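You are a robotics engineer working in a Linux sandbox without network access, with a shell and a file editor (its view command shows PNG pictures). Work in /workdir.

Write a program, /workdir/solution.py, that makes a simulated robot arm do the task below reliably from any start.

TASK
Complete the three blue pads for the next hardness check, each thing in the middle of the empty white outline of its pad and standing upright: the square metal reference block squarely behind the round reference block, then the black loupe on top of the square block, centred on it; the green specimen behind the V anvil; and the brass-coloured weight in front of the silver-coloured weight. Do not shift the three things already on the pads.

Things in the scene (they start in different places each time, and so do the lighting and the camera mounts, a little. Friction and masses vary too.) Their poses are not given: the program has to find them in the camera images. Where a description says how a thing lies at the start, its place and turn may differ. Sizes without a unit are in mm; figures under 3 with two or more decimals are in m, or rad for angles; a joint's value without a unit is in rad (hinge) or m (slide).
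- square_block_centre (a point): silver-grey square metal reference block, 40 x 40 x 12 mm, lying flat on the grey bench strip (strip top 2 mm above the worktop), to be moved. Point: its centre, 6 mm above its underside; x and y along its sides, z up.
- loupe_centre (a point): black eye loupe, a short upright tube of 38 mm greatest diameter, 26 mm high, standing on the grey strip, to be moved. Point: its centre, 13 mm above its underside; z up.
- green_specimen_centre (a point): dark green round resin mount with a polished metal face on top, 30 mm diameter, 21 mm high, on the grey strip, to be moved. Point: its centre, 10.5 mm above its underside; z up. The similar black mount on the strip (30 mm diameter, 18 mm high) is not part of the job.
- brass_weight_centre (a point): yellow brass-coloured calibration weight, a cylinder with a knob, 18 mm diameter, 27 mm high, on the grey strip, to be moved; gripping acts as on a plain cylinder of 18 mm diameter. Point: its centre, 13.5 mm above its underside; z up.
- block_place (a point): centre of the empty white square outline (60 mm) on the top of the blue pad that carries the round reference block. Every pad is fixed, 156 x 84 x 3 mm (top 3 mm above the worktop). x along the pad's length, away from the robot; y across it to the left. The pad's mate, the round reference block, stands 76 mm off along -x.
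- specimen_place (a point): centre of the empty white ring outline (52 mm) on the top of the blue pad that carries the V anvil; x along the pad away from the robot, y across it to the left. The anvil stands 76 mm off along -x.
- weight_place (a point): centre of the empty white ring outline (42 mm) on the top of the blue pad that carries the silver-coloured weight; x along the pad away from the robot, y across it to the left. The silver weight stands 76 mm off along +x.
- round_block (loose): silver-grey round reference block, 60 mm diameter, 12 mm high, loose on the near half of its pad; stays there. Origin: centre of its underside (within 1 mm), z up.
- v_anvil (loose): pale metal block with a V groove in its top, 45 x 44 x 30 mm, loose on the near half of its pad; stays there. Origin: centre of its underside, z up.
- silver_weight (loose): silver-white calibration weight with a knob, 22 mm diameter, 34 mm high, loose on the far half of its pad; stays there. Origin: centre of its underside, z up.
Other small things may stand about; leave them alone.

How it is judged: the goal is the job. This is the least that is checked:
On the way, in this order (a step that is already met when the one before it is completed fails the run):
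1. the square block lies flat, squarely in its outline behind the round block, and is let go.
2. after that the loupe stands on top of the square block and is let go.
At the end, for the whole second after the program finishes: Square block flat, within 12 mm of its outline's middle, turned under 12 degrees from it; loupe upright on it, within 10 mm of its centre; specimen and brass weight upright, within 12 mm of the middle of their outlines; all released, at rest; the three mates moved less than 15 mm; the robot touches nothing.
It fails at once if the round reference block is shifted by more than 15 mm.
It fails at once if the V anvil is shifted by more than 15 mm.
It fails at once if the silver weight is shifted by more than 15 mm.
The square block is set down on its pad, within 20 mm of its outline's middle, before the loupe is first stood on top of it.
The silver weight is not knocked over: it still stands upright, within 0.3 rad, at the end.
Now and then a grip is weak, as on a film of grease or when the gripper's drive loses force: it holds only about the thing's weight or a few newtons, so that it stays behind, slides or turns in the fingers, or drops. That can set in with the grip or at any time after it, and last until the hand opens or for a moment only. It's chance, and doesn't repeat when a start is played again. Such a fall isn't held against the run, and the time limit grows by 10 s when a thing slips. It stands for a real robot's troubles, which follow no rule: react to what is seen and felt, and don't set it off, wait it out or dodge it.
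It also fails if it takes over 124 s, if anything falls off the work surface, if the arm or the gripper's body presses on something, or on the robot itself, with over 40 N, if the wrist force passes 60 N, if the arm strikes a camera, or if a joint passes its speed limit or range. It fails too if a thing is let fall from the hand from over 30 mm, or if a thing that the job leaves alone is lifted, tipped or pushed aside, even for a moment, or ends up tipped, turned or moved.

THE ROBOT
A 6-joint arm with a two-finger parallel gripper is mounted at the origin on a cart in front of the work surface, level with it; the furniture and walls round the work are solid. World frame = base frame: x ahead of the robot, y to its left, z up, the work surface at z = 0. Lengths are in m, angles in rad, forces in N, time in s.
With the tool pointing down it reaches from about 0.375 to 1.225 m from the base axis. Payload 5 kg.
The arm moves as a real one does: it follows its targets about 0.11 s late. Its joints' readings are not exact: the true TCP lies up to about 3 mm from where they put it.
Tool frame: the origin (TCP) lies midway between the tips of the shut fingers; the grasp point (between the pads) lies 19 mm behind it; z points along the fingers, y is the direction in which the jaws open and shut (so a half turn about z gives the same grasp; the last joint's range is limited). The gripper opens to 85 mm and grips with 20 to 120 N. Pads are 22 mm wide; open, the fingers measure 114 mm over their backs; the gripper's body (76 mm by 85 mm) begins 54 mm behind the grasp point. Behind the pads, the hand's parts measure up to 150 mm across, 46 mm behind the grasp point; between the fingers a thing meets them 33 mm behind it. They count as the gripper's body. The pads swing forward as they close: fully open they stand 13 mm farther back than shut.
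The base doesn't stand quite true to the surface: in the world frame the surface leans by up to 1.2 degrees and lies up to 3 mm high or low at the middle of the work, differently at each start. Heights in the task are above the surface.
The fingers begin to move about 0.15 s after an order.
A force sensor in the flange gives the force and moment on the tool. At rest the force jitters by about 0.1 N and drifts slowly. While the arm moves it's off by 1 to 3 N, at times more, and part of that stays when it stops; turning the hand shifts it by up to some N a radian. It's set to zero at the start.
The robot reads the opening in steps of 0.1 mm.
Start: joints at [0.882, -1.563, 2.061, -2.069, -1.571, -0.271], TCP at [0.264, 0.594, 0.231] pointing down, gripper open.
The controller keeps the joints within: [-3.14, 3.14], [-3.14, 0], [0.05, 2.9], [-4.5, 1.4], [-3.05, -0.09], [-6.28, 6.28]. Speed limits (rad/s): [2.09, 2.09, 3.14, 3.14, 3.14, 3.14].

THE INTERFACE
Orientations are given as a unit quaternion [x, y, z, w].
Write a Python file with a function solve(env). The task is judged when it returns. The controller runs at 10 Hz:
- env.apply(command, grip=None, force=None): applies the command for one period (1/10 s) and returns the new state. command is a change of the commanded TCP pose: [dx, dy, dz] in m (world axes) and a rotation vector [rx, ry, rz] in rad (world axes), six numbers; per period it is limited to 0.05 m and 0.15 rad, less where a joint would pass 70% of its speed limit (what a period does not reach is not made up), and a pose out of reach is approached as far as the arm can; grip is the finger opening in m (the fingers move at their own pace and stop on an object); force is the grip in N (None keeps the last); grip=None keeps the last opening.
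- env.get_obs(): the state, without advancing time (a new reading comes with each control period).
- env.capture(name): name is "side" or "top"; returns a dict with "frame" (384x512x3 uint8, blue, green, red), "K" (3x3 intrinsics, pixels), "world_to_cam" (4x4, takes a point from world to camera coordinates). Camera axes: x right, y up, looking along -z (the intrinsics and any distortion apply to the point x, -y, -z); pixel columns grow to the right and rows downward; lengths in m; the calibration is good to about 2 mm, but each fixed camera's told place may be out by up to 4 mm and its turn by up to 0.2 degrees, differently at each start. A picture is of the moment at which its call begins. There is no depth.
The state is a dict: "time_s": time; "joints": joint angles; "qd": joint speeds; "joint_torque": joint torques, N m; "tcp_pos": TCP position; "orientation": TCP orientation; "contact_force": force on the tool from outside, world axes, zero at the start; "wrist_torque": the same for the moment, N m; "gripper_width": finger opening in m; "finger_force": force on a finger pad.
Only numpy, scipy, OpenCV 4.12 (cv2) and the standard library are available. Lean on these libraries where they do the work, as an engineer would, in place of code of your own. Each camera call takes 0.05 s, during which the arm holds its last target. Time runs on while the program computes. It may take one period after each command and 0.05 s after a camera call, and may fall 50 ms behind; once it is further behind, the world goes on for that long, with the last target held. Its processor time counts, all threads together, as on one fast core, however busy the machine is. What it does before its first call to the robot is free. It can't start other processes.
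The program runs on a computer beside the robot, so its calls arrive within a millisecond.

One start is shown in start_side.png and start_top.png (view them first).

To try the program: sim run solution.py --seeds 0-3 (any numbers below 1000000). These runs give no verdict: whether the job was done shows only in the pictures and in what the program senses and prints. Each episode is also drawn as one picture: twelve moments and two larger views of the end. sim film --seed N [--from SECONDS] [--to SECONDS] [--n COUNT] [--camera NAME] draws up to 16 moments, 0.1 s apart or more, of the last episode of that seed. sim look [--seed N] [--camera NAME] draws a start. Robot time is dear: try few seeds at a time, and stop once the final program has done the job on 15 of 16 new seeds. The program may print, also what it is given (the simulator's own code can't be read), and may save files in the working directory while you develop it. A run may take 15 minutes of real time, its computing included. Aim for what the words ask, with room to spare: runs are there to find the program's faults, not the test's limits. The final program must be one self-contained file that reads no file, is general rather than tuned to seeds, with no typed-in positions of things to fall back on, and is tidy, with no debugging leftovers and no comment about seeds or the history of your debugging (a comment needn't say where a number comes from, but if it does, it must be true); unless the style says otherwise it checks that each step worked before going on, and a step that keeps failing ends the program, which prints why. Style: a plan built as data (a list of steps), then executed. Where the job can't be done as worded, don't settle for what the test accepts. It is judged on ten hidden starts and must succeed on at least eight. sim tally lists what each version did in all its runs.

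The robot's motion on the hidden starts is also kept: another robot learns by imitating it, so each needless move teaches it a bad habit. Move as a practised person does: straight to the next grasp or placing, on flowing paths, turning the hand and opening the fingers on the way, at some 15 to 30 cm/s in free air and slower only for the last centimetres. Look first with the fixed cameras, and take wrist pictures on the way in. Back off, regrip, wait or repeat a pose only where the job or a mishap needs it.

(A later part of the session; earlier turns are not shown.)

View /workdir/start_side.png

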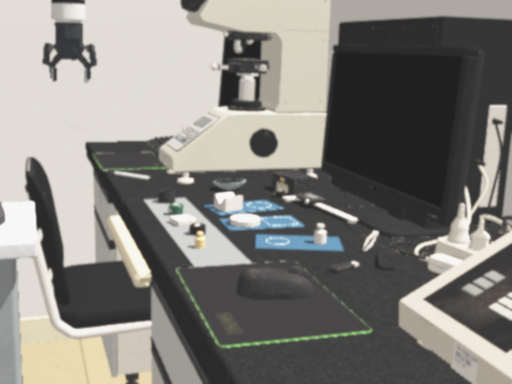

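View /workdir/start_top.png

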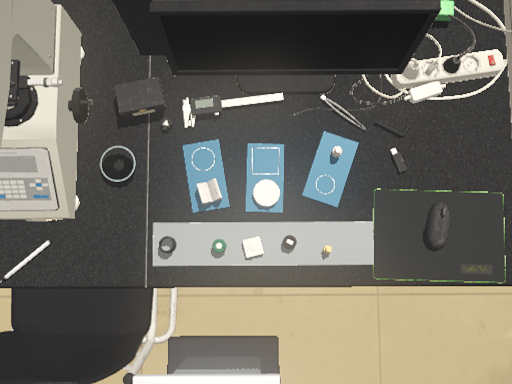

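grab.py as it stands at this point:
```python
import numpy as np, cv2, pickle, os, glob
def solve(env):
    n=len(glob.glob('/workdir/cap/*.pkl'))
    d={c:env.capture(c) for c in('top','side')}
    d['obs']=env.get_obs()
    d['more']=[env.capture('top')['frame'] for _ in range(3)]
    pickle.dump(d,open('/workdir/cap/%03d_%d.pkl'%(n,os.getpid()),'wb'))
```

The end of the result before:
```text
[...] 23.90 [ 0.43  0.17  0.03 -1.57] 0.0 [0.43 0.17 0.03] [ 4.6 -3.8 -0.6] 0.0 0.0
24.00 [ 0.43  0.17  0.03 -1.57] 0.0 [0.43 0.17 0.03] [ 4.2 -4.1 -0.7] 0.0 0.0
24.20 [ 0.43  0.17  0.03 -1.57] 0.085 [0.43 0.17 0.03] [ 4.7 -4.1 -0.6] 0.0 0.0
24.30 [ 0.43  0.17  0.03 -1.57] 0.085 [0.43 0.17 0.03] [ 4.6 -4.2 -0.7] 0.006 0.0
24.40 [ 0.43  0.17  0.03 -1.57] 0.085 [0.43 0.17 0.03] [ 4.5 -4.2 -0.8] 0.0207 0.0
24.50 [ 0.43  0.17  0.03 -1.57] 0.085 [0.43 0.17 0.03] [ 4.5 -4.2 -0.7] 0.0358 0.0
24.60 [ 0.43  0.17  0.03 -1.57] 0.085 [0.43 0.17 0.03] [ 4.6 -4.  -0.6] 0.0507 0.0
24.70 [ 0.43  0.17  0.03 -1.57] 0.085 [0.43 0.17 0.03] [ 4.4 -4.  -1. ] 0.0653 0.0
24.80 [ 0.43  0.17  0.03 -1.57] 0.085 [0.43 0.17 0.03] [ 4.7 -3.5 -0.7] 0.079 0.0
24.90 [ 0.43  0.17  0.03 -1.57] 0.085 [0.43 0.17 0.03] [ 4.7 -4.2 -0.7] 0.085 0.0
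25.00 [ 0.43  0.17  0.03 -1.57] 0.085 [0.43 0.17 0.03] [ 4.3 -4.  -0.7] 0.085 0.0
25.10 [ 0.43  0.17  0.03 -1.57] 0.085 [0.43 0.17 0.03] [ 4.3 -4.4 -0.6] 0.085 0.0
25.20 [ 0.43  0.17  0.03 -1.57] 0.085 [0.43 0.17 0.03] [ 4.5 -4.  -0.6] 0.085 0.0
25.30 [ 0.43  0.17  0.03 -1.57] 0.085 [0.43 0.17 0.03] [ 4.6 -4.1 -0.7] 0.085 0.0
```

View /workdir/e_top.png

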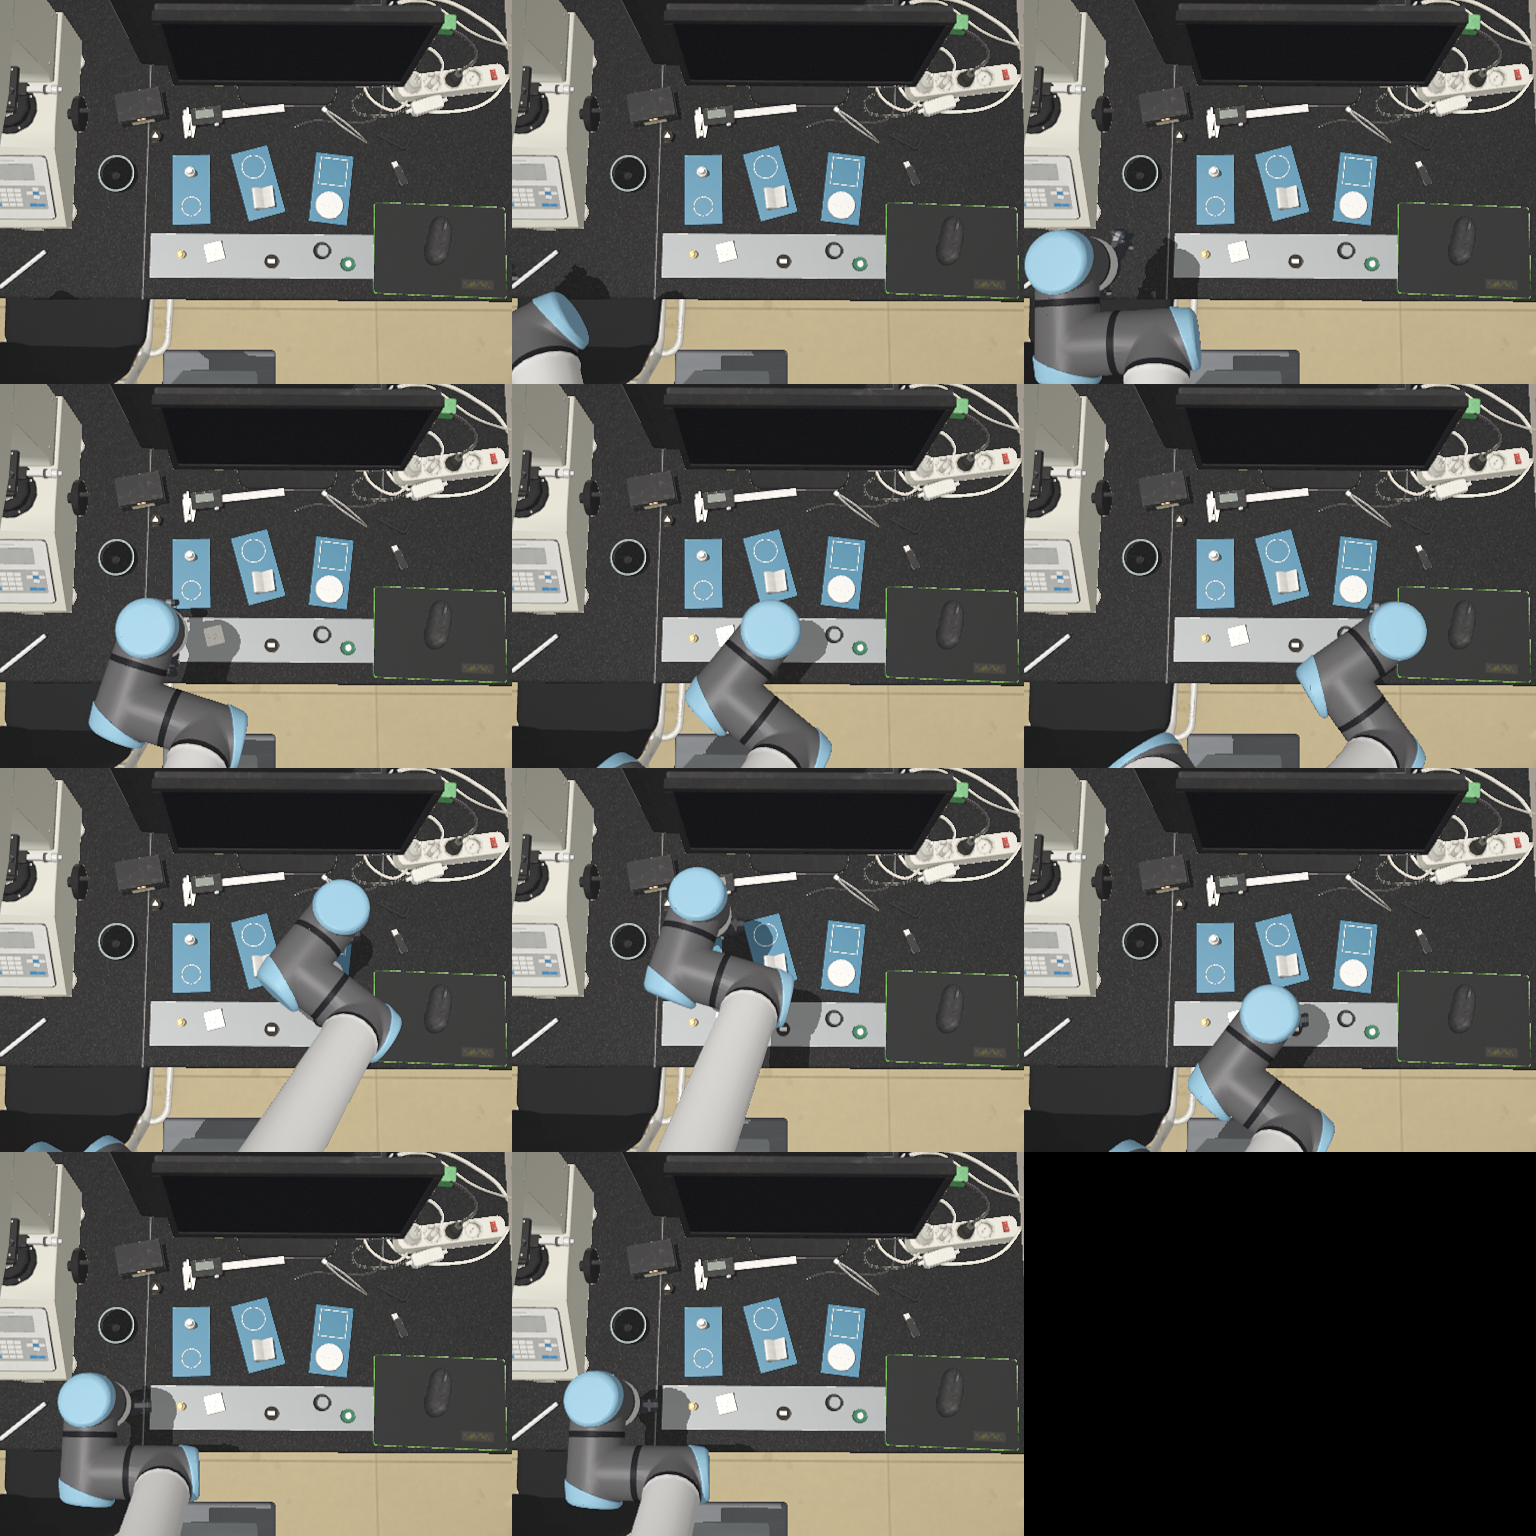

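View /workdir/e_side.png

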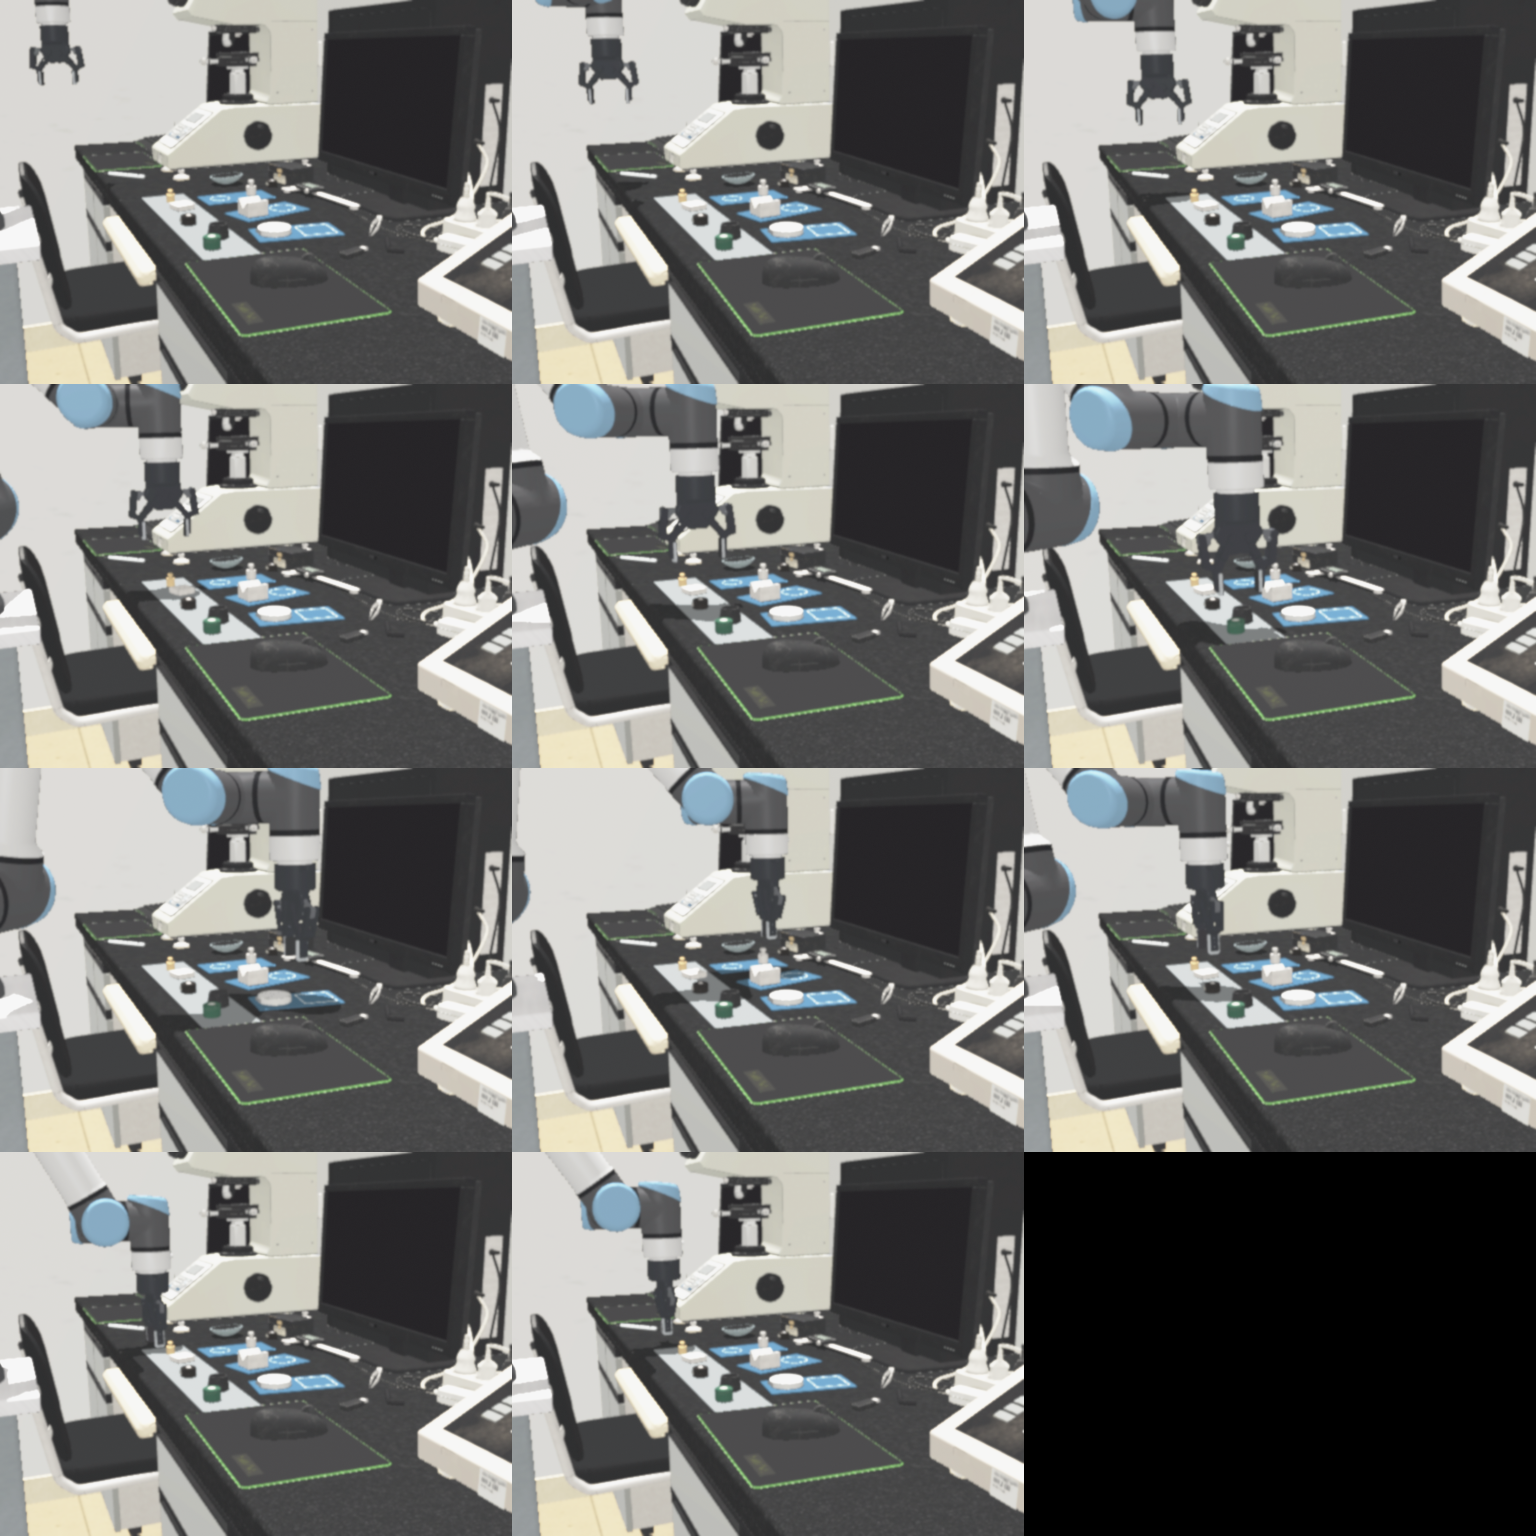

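```bash
cd /workdir; cat > v4.py <<'E'
import pickle,glob,cv2,numpy as np
D=[pickle.load(open(f,'rb')) for f in sorted(glob.glob('cap/*.pkl'))]
def proj(c,P):
    q=(c['world_to_cam']@np.c_[P,np.ones(len(P))].T)[:3]*np.array([[1],[-1],[-1]])
    u=c['K']@q; return (u[:2]/u[2]).T
t=[]
for d in D:
    c=d['side']; u=proj(c,d['obs']['tcp_pos'][None]+[[0,0,0]])[0]; print(u)
    M=np.array([[5,0,200-5*u[0]],[0,5,450-5*u[1]]])
    im=cv2.warpAffine(c['frame'],M,(400,500),flags=cv2.INTER_CUBIC)
    for h in(0,.013,.073,.15,.2):
        v=(proj(c,d['obs']['tcp_pos'][None]+[[0,0,h]])[0]-u)*5+[200,450]
        cv2.circle(im,tuple(v.round().astype(int).tolist()),2,(0,0,255),-1)
    t.append(im)
cv2.imwrite('h.png',np.vstack([np.hstack(t[i:i+4]) for i in range(0,12,4)]))
S,L=pickle.load(open('ex/0.pkl','rb'))
t=[]
for s in S[2:10]:
    c=s['top']; u=proj(c,s['obs']['tcp_pos'][None]+[[0,0,.36]])[0]
    M=np.array([[5,0,200-5*u[0]],[0,5,200-5*u[1]]])
    im=cv2.warpAffine(c['frame'],M,(400,400),flags=cv2.INTER_CUBIC);cv2.circle(im,(200,200),2,(0,0,255),-1); t.append(im)
cv2.imwrite('c.png',np.vstack([np.hstack(t[i:i+4]) for i in range(0,8,4)]))
E
python3 v4.py
```

View /workdir/h.png

View /workdir/c.png

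```text
[58.51691693 89.83015667]
[58.43661145 71.1334677 ]
[60.69040628 94.58213868]
[64.40969373 66.95877555]
[53.82004732 80.04401976]
[70.89080402 88.0805546 ]
[64.60356202 80.02679939]
[69.56434732 85.1885502 ]
[48.40025676 73.51497232]
[63.82546306 77.31232139]
[68.28824291 82.79911747]
[69.96259122 83.96184243]
```

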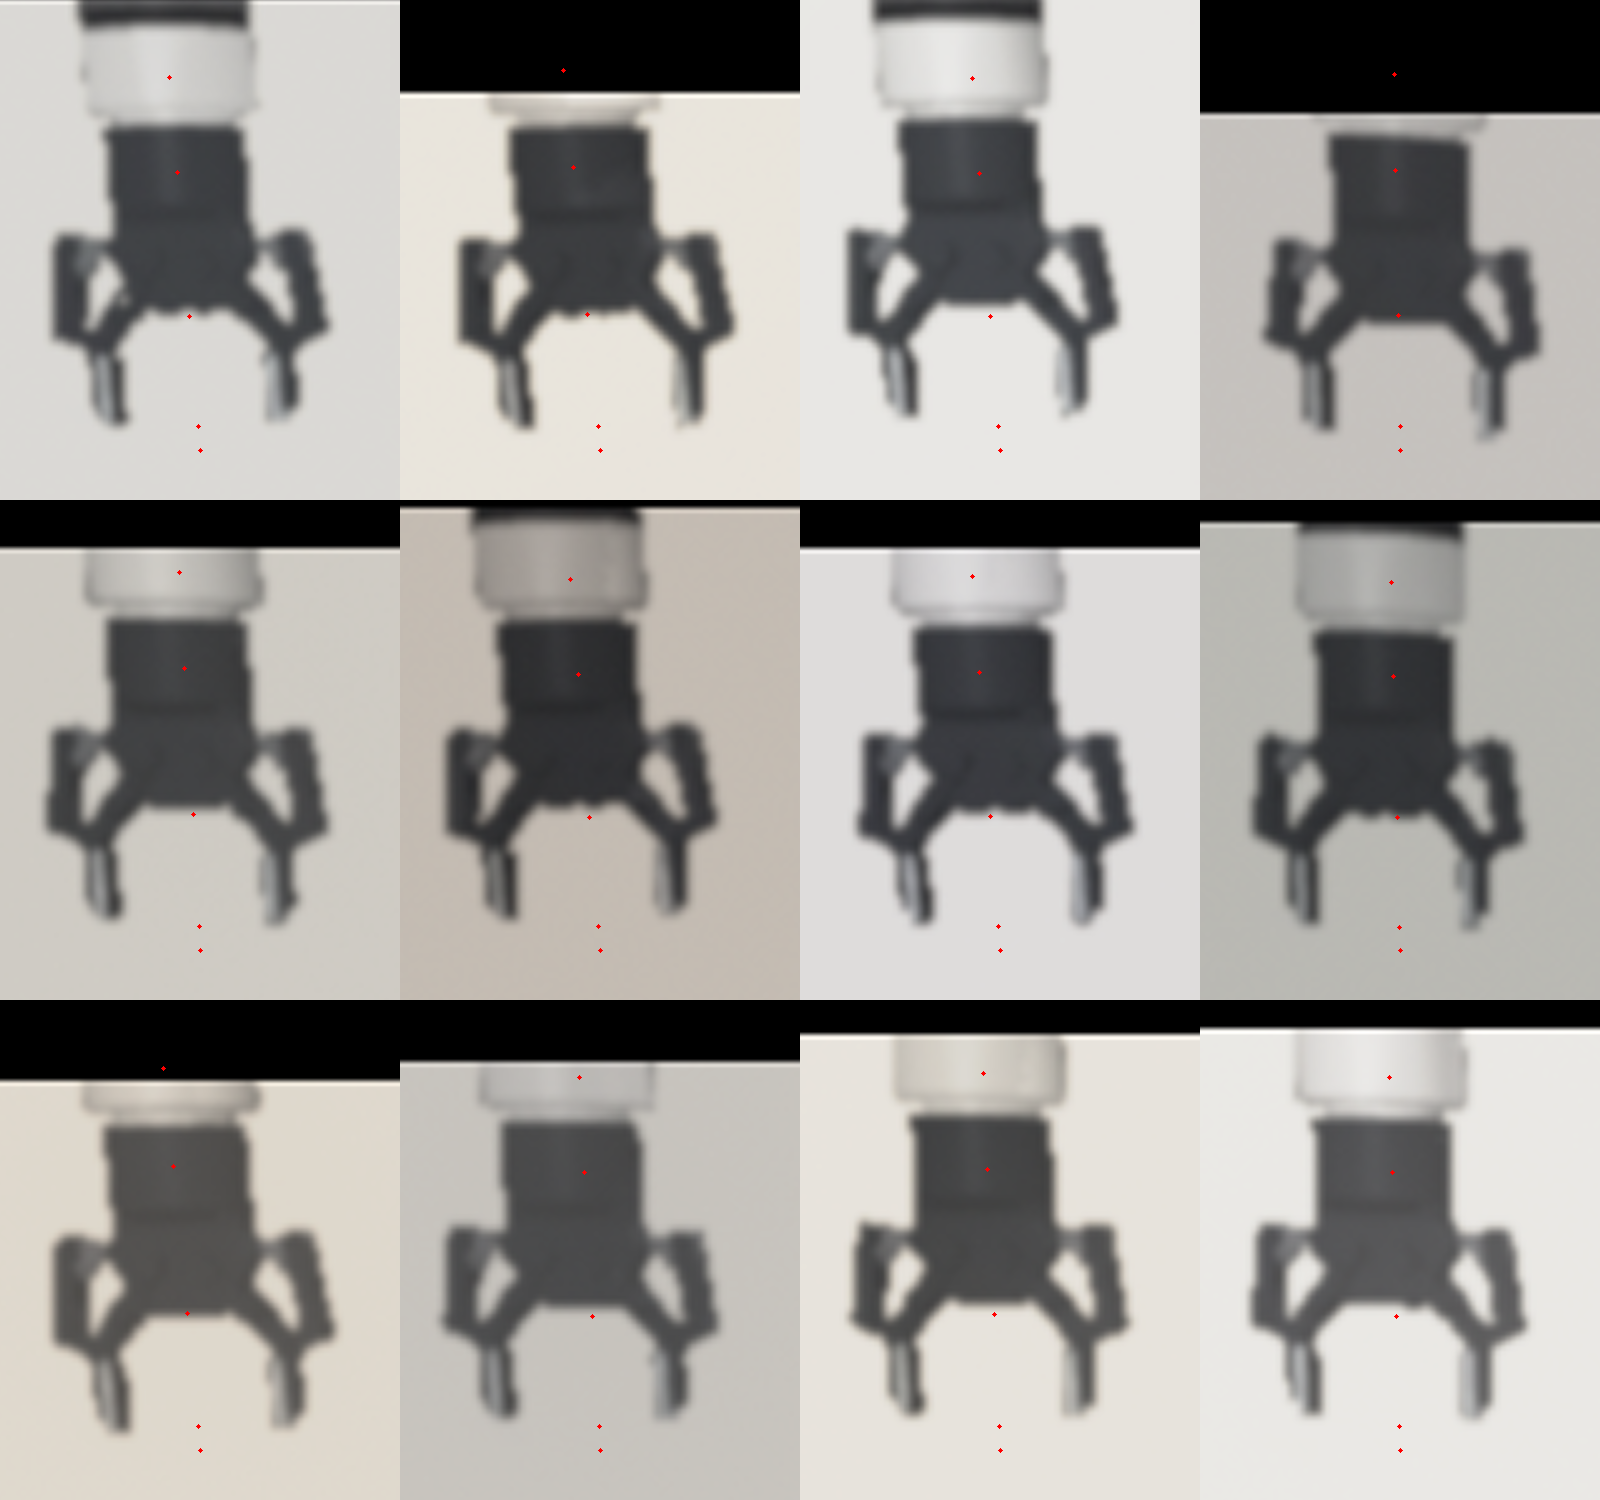

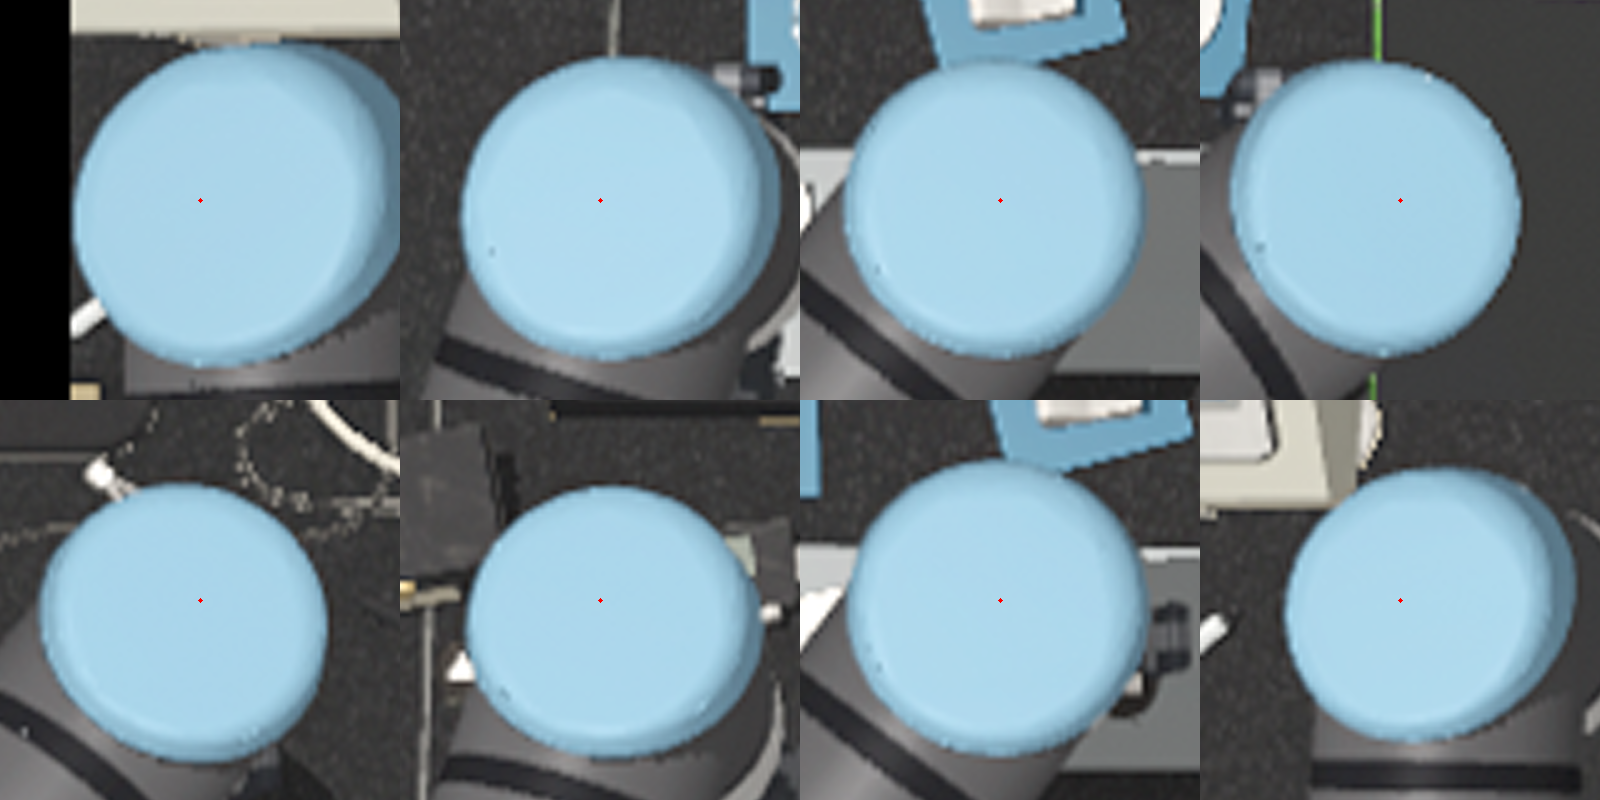

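```bash
cd /workdir; mkdir -p looks; for s in $(seq 100 159); do p=$(sim look --seed $s --camera top | awk '{print $2}'); mv $p looks/$s.png; done; python3 - <<'E'
import cv2,glob,numpy as np
t=[cv2.imread(f)[120:295,135:395] for f in sorted(glob.glob('looks/*.png'))]
cv2.imwrite('m.png',np.vstack([np.hstack(t[i:i+6]) for i in range(0,60,6)]))
import pickle
d=pickle.load(open(sorted(glob.glob('cap/*.pkl'))[3],'rb'))
print(np.abs(d['top']['frame'].astype(int)-cv2.imread('pics/look_2.png')).mean())
E
```

View /workdir/m.png

```text
0.0
```

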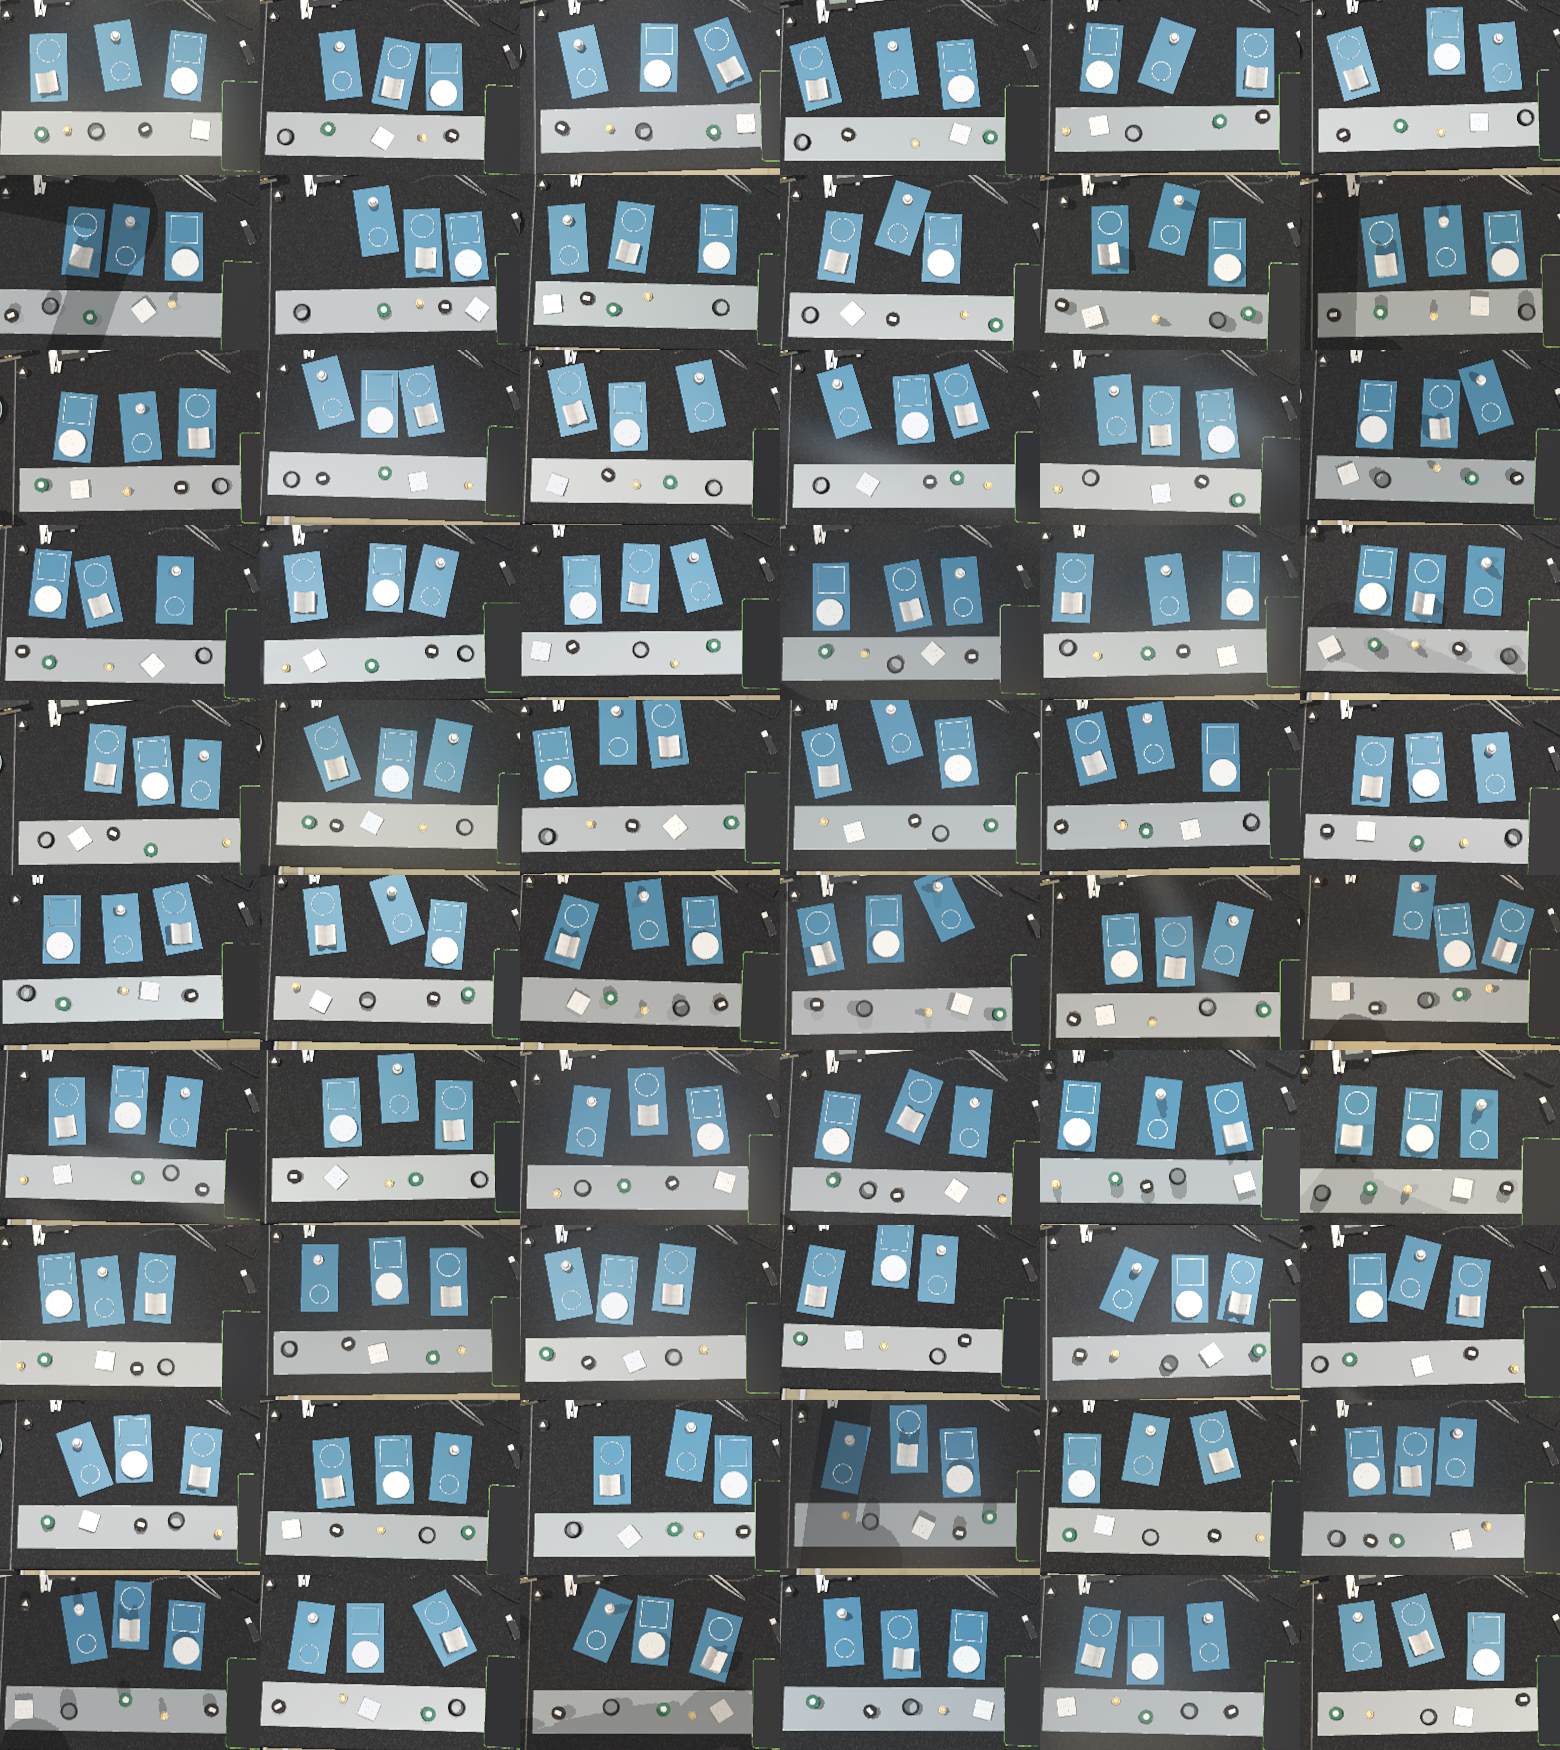

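```bash
cd /workdir; for s in 106 107 109 111 113 114 117 123 126 128 131 135 136 140 141 146 151 154 156 159; do sim run grab.py --seeds $s >/dev/null; done; python3 - <<'E'
import pickle,glob,cv2,numpy as np
D=[pickle.load(open(f,'rb')) for f in sorted(glob.glob('cap/*.pkl'))]
def rect(c,h):
    W=c['world_to_cam'];P=c['K']@np.diag([1,-1,-1])@W[:3]
    A=np.array([[0,-.001,.78],[-.001,0,.2],[0,0,h],[0,0,1]])
    return cv2.warpPerspective(c['frame'],P@A,(620,420),flags=cv2.INTER_CUBIC|cv2.WARP_INVERSE_MAP)
t=[rect(D[i]['top'],0.003) for i in(12,13,14,17,19,20,23,28,29,30,5,8)]
cv2.imwrite('m.png',np.vstack([np.hstack(t[i:i+3]) for i in range(0,12,3)]))
t=[cv2.resize(D[i]['side']['frame'][150:300,110:380],None,fx=2,fy=2,interpolation=cv2.INTER_CUBIC) for i in(12,13,14,17,19,20,23,28,29,30,25,26)]
cv2.imwrite('m_side.png',np.vstack([np.hstack(t[i:i+3]) for i in range(0,12,3)]))
E
```

View /workdir/m.png

View /workdir/m_side.png

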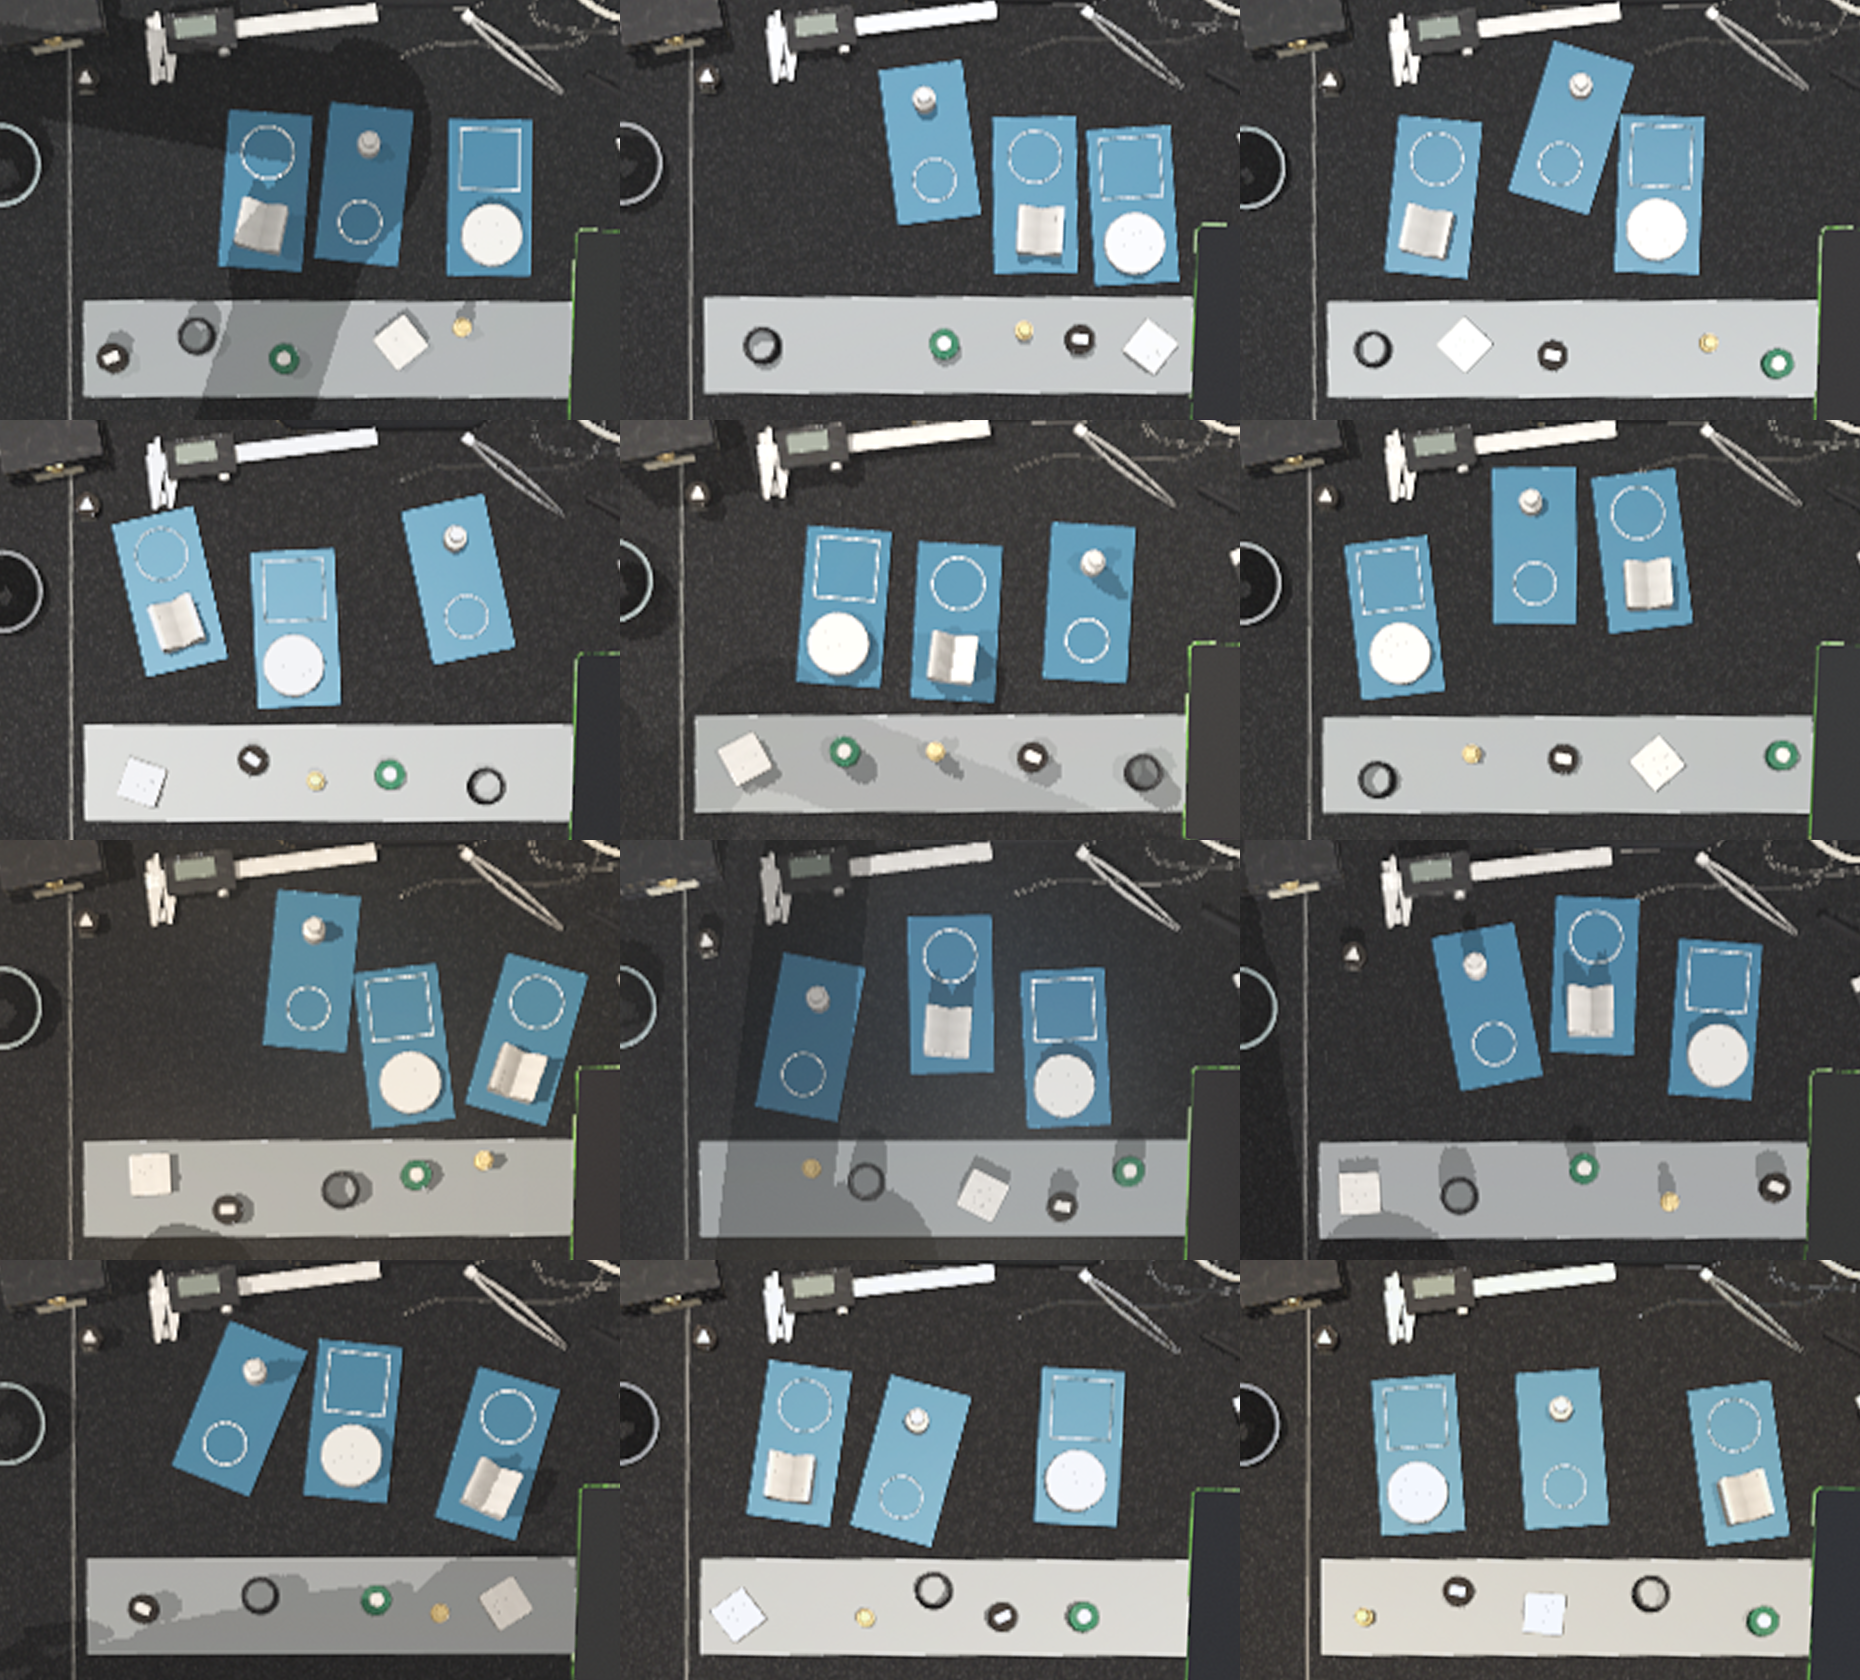

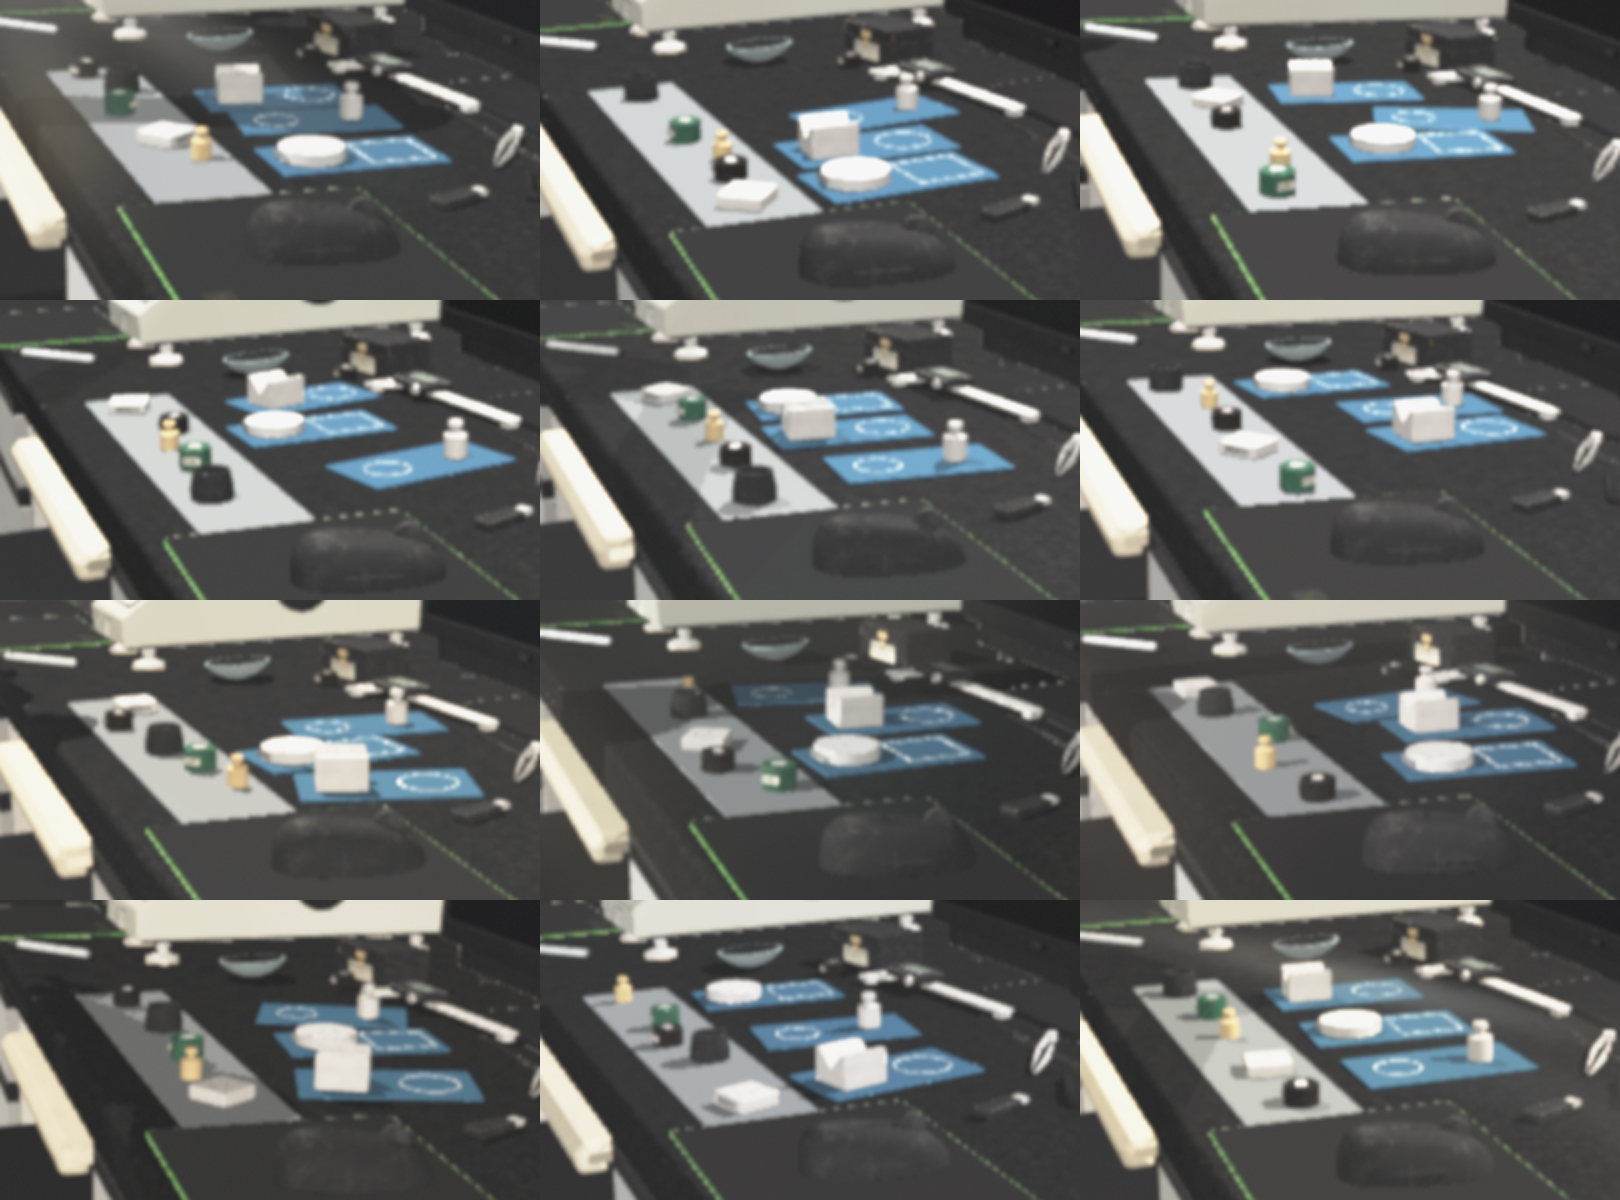

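```bash
cd /workdir; cat > shape.py <<'E'
import pickle,glob,cv2,numpy as np
from scipy.optimize import least_squares
from scipy.ndimage import map_coordinates
np.set_printoptions(precision=2,suppress=True,linewidth=200)
D=[pickle.load(open(f,'rb')) for f in sorted(glob.glob('cap/*.pkl'))]
def P(c): return c['K']@np.diag([1,-1,-1])@c['world_to_cam'][:3]
def eye(c): return np.linalg.inv(c['world_to_cam'])[:3,3]
ims=[]
for d in D:
    c=d['side'];p=d['obs']['tcp_pos'];v=p-eye(c);r=np.cross(v,[0,0,1]);r/=np.linalg.norm(r)
    A=np.vstack([np.c_[r*.001,[0,0,-.001],p-r*.1+[0,0,.16]],[0,0,1]])
    im=cv2.warpPerspective(c['frame'].astype(np.float32).mean(2),P(c)@A,(201,171),flags=cv2.INTER_CUBIC|cv2.WARP_INVERSE_MAP)
    bg=np.median(im[150:,60:140]);fg=np.median(im[30:70,85:115]); ims.append((bg-im)/(bg-fg))
ref=ims[0]
for it in range(2):
    sh=[];al=[]
    for im in ims:
        _,M=cv2.findTransformECC(ref,im,np.eye(2,3,dtype=np.float32),cv2.MOTION_TRANSLATION);sh.append(M[:,2])
    sh=np.array(sh);sh-=sh.mean(0)
    ref=np.mean([cv2.warpAffine(im,np.c_[np.eye(2),s],(201,171),flags=cv2.INTER_LINEAR|cv2.WARP_INVERSE_MAP,borderMode=cv2.BORDER_REPLICATE) for im,s in zip(ims,sh)],0)
print(sh.T,sh.std(0))
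print('centroid',(ref[10:110].clip(0,1).sum(0)@np.arange(201))/ref[10:110].clip(0,1).sum())
sym=(ref+ref[:,::-1])/2
cs,_=cv2.findContours((sym>.5).astype(np.uint8),cv2.RETR_LIST,cv2.CHAIN_APPROX_NONE)
for c in cs: 
    q=cv2.approxPolyDP(c,1.3,True)[:,0]; print([(int(a-100),int(160-b)) for a,b in q])
cv2.imwrite('h.png',cv2.resize((255-255*ref.clip(0,1)).astype(np.uint8),None,fx=4,fy=4))
S,L=pickle.load(open('ex/0.pkl','rb'))
E=[]
for s in S[2:10]:
    c=s['top'];p=s['obs']['tcp_pos'];f=c['frame'].astype(np.float32);bl=f[...,0]-f[...,2]
    a=np.radians(np.arange(0,360,4));r=np.arange(.03,.07,.0002)
    X=p+np.stack([np.cos(a)[:,None]*r,np.sin(a)[:,None]*r,0*a[:,None]*r+.34],-1)
    u=X@P(c)[:,:3].T+P(c)[:,3];u=u[...,:2]/u[...,2:]
    v=map_coordinates(bl,[u[...,1],u[...,0]],order=1)
    k=np.argmax(v<28,1);ok=(k>0)&(r[k]<.062)
    E.append((c,p,s['obs']['joints'][0],u[np.arange(len(a)),k][ok]))
def res(x):
    h,r1,ox,oy,h2,r2,sl,tilt=x[:8];out=[]
    for c,p,q,u in E:
        a=np.radians(np.arange(0,360,2));Rz=np.array([[np.cos(q),-np.sin(q),0],[np.sin(q),np.cos(q),0],[0,0,1]])
        X=np.vstack([np.c_[ox+r1*np.cos(a),oy+r1*np.sin(a),h+tilt*np.cos(a)],np.c_[r2*np.cos(a),r2*np.sin(a),h2+sl*np.cos(a)]])/1e3@Rz.T+p+np.r_[x[8:10],0]/1e3
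        w=X@P(c)[:,:3].T+P(c)[:,3];w=w[:,:2]/w[:,2:]
        n=np.c_[np.cos(a),np.sin(a)];sup=(w@n.T).max(0)
        out.append((u@n.T-sup).max(1))
    return np.concatenate(out)
o=least_squares(res,[345,45,0,0,320,45,-10,0,0,0],loss='cauchy',f_scale=.4);print(o.x,np.median(abs(o.fun)))
E
python3 shape.py
```

View /workdir/h.png

```text
[[ 0.63  4.48 -3.77  2.97 -2.61 -4.05  3.26 -4.45  2.98 -6.03 -1.84 -3.93 -1.9  -8.06  2.01  1.82 -7.33  1.41  4.52  5.94 -4.38 -3.14  0.85 -1.1   7.14  4.35  7.16 -1.38 -2.89  5.15  4.65 -2.45]
 [-0.6   2.1  -4.62  6.45 -1.58 -4.2  -0.51  0.79  3.26 -2.87 -4.04 -3.94  5.84  4.08 -2.13 -3.84 -0.24 -3.34 -2.99 -4.78  1.    4.72  2.56 -3.92 -3.6   1.56  5.04 -0.97  4.77  2.93  4.69 -1.64]] [4.2  3.52]
centroid 99.87539000061072
[(41, 105), (44, 105), (53, 93), (55, 70), (53, 68), (50, 68), (46, 72), (33, 92)]
[(-41, 105), (-33, 92), (-46, 72), (-50, 68), (-53, 68), (-55, 70), (-53, 93), (-44, 105)]
[(-36, 160), (-37, 117), (-41, 113), (-48, 113), (-57, 117), (-63, 116), (-67, 111), (-72, 65), (-70, 62), (-60, 58), (-54, 51), (-53, 25), (-44, 17), (-40, 19), (-40, 56), (-23, 75), (21, 76), (40, 56), (40, 19), (43, 17), (46, 18), (53, 25), (55, 53), (72, 65), (68, 104), (65, 115), (57, 117), (48, 113), (41, 113), (37, 117), (36, 160)]
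[334.8   45.34  -1.12  -0.33 318.64  47.46 -20.42  -3.78   1.81   1.06] 0.16341115520089744
```

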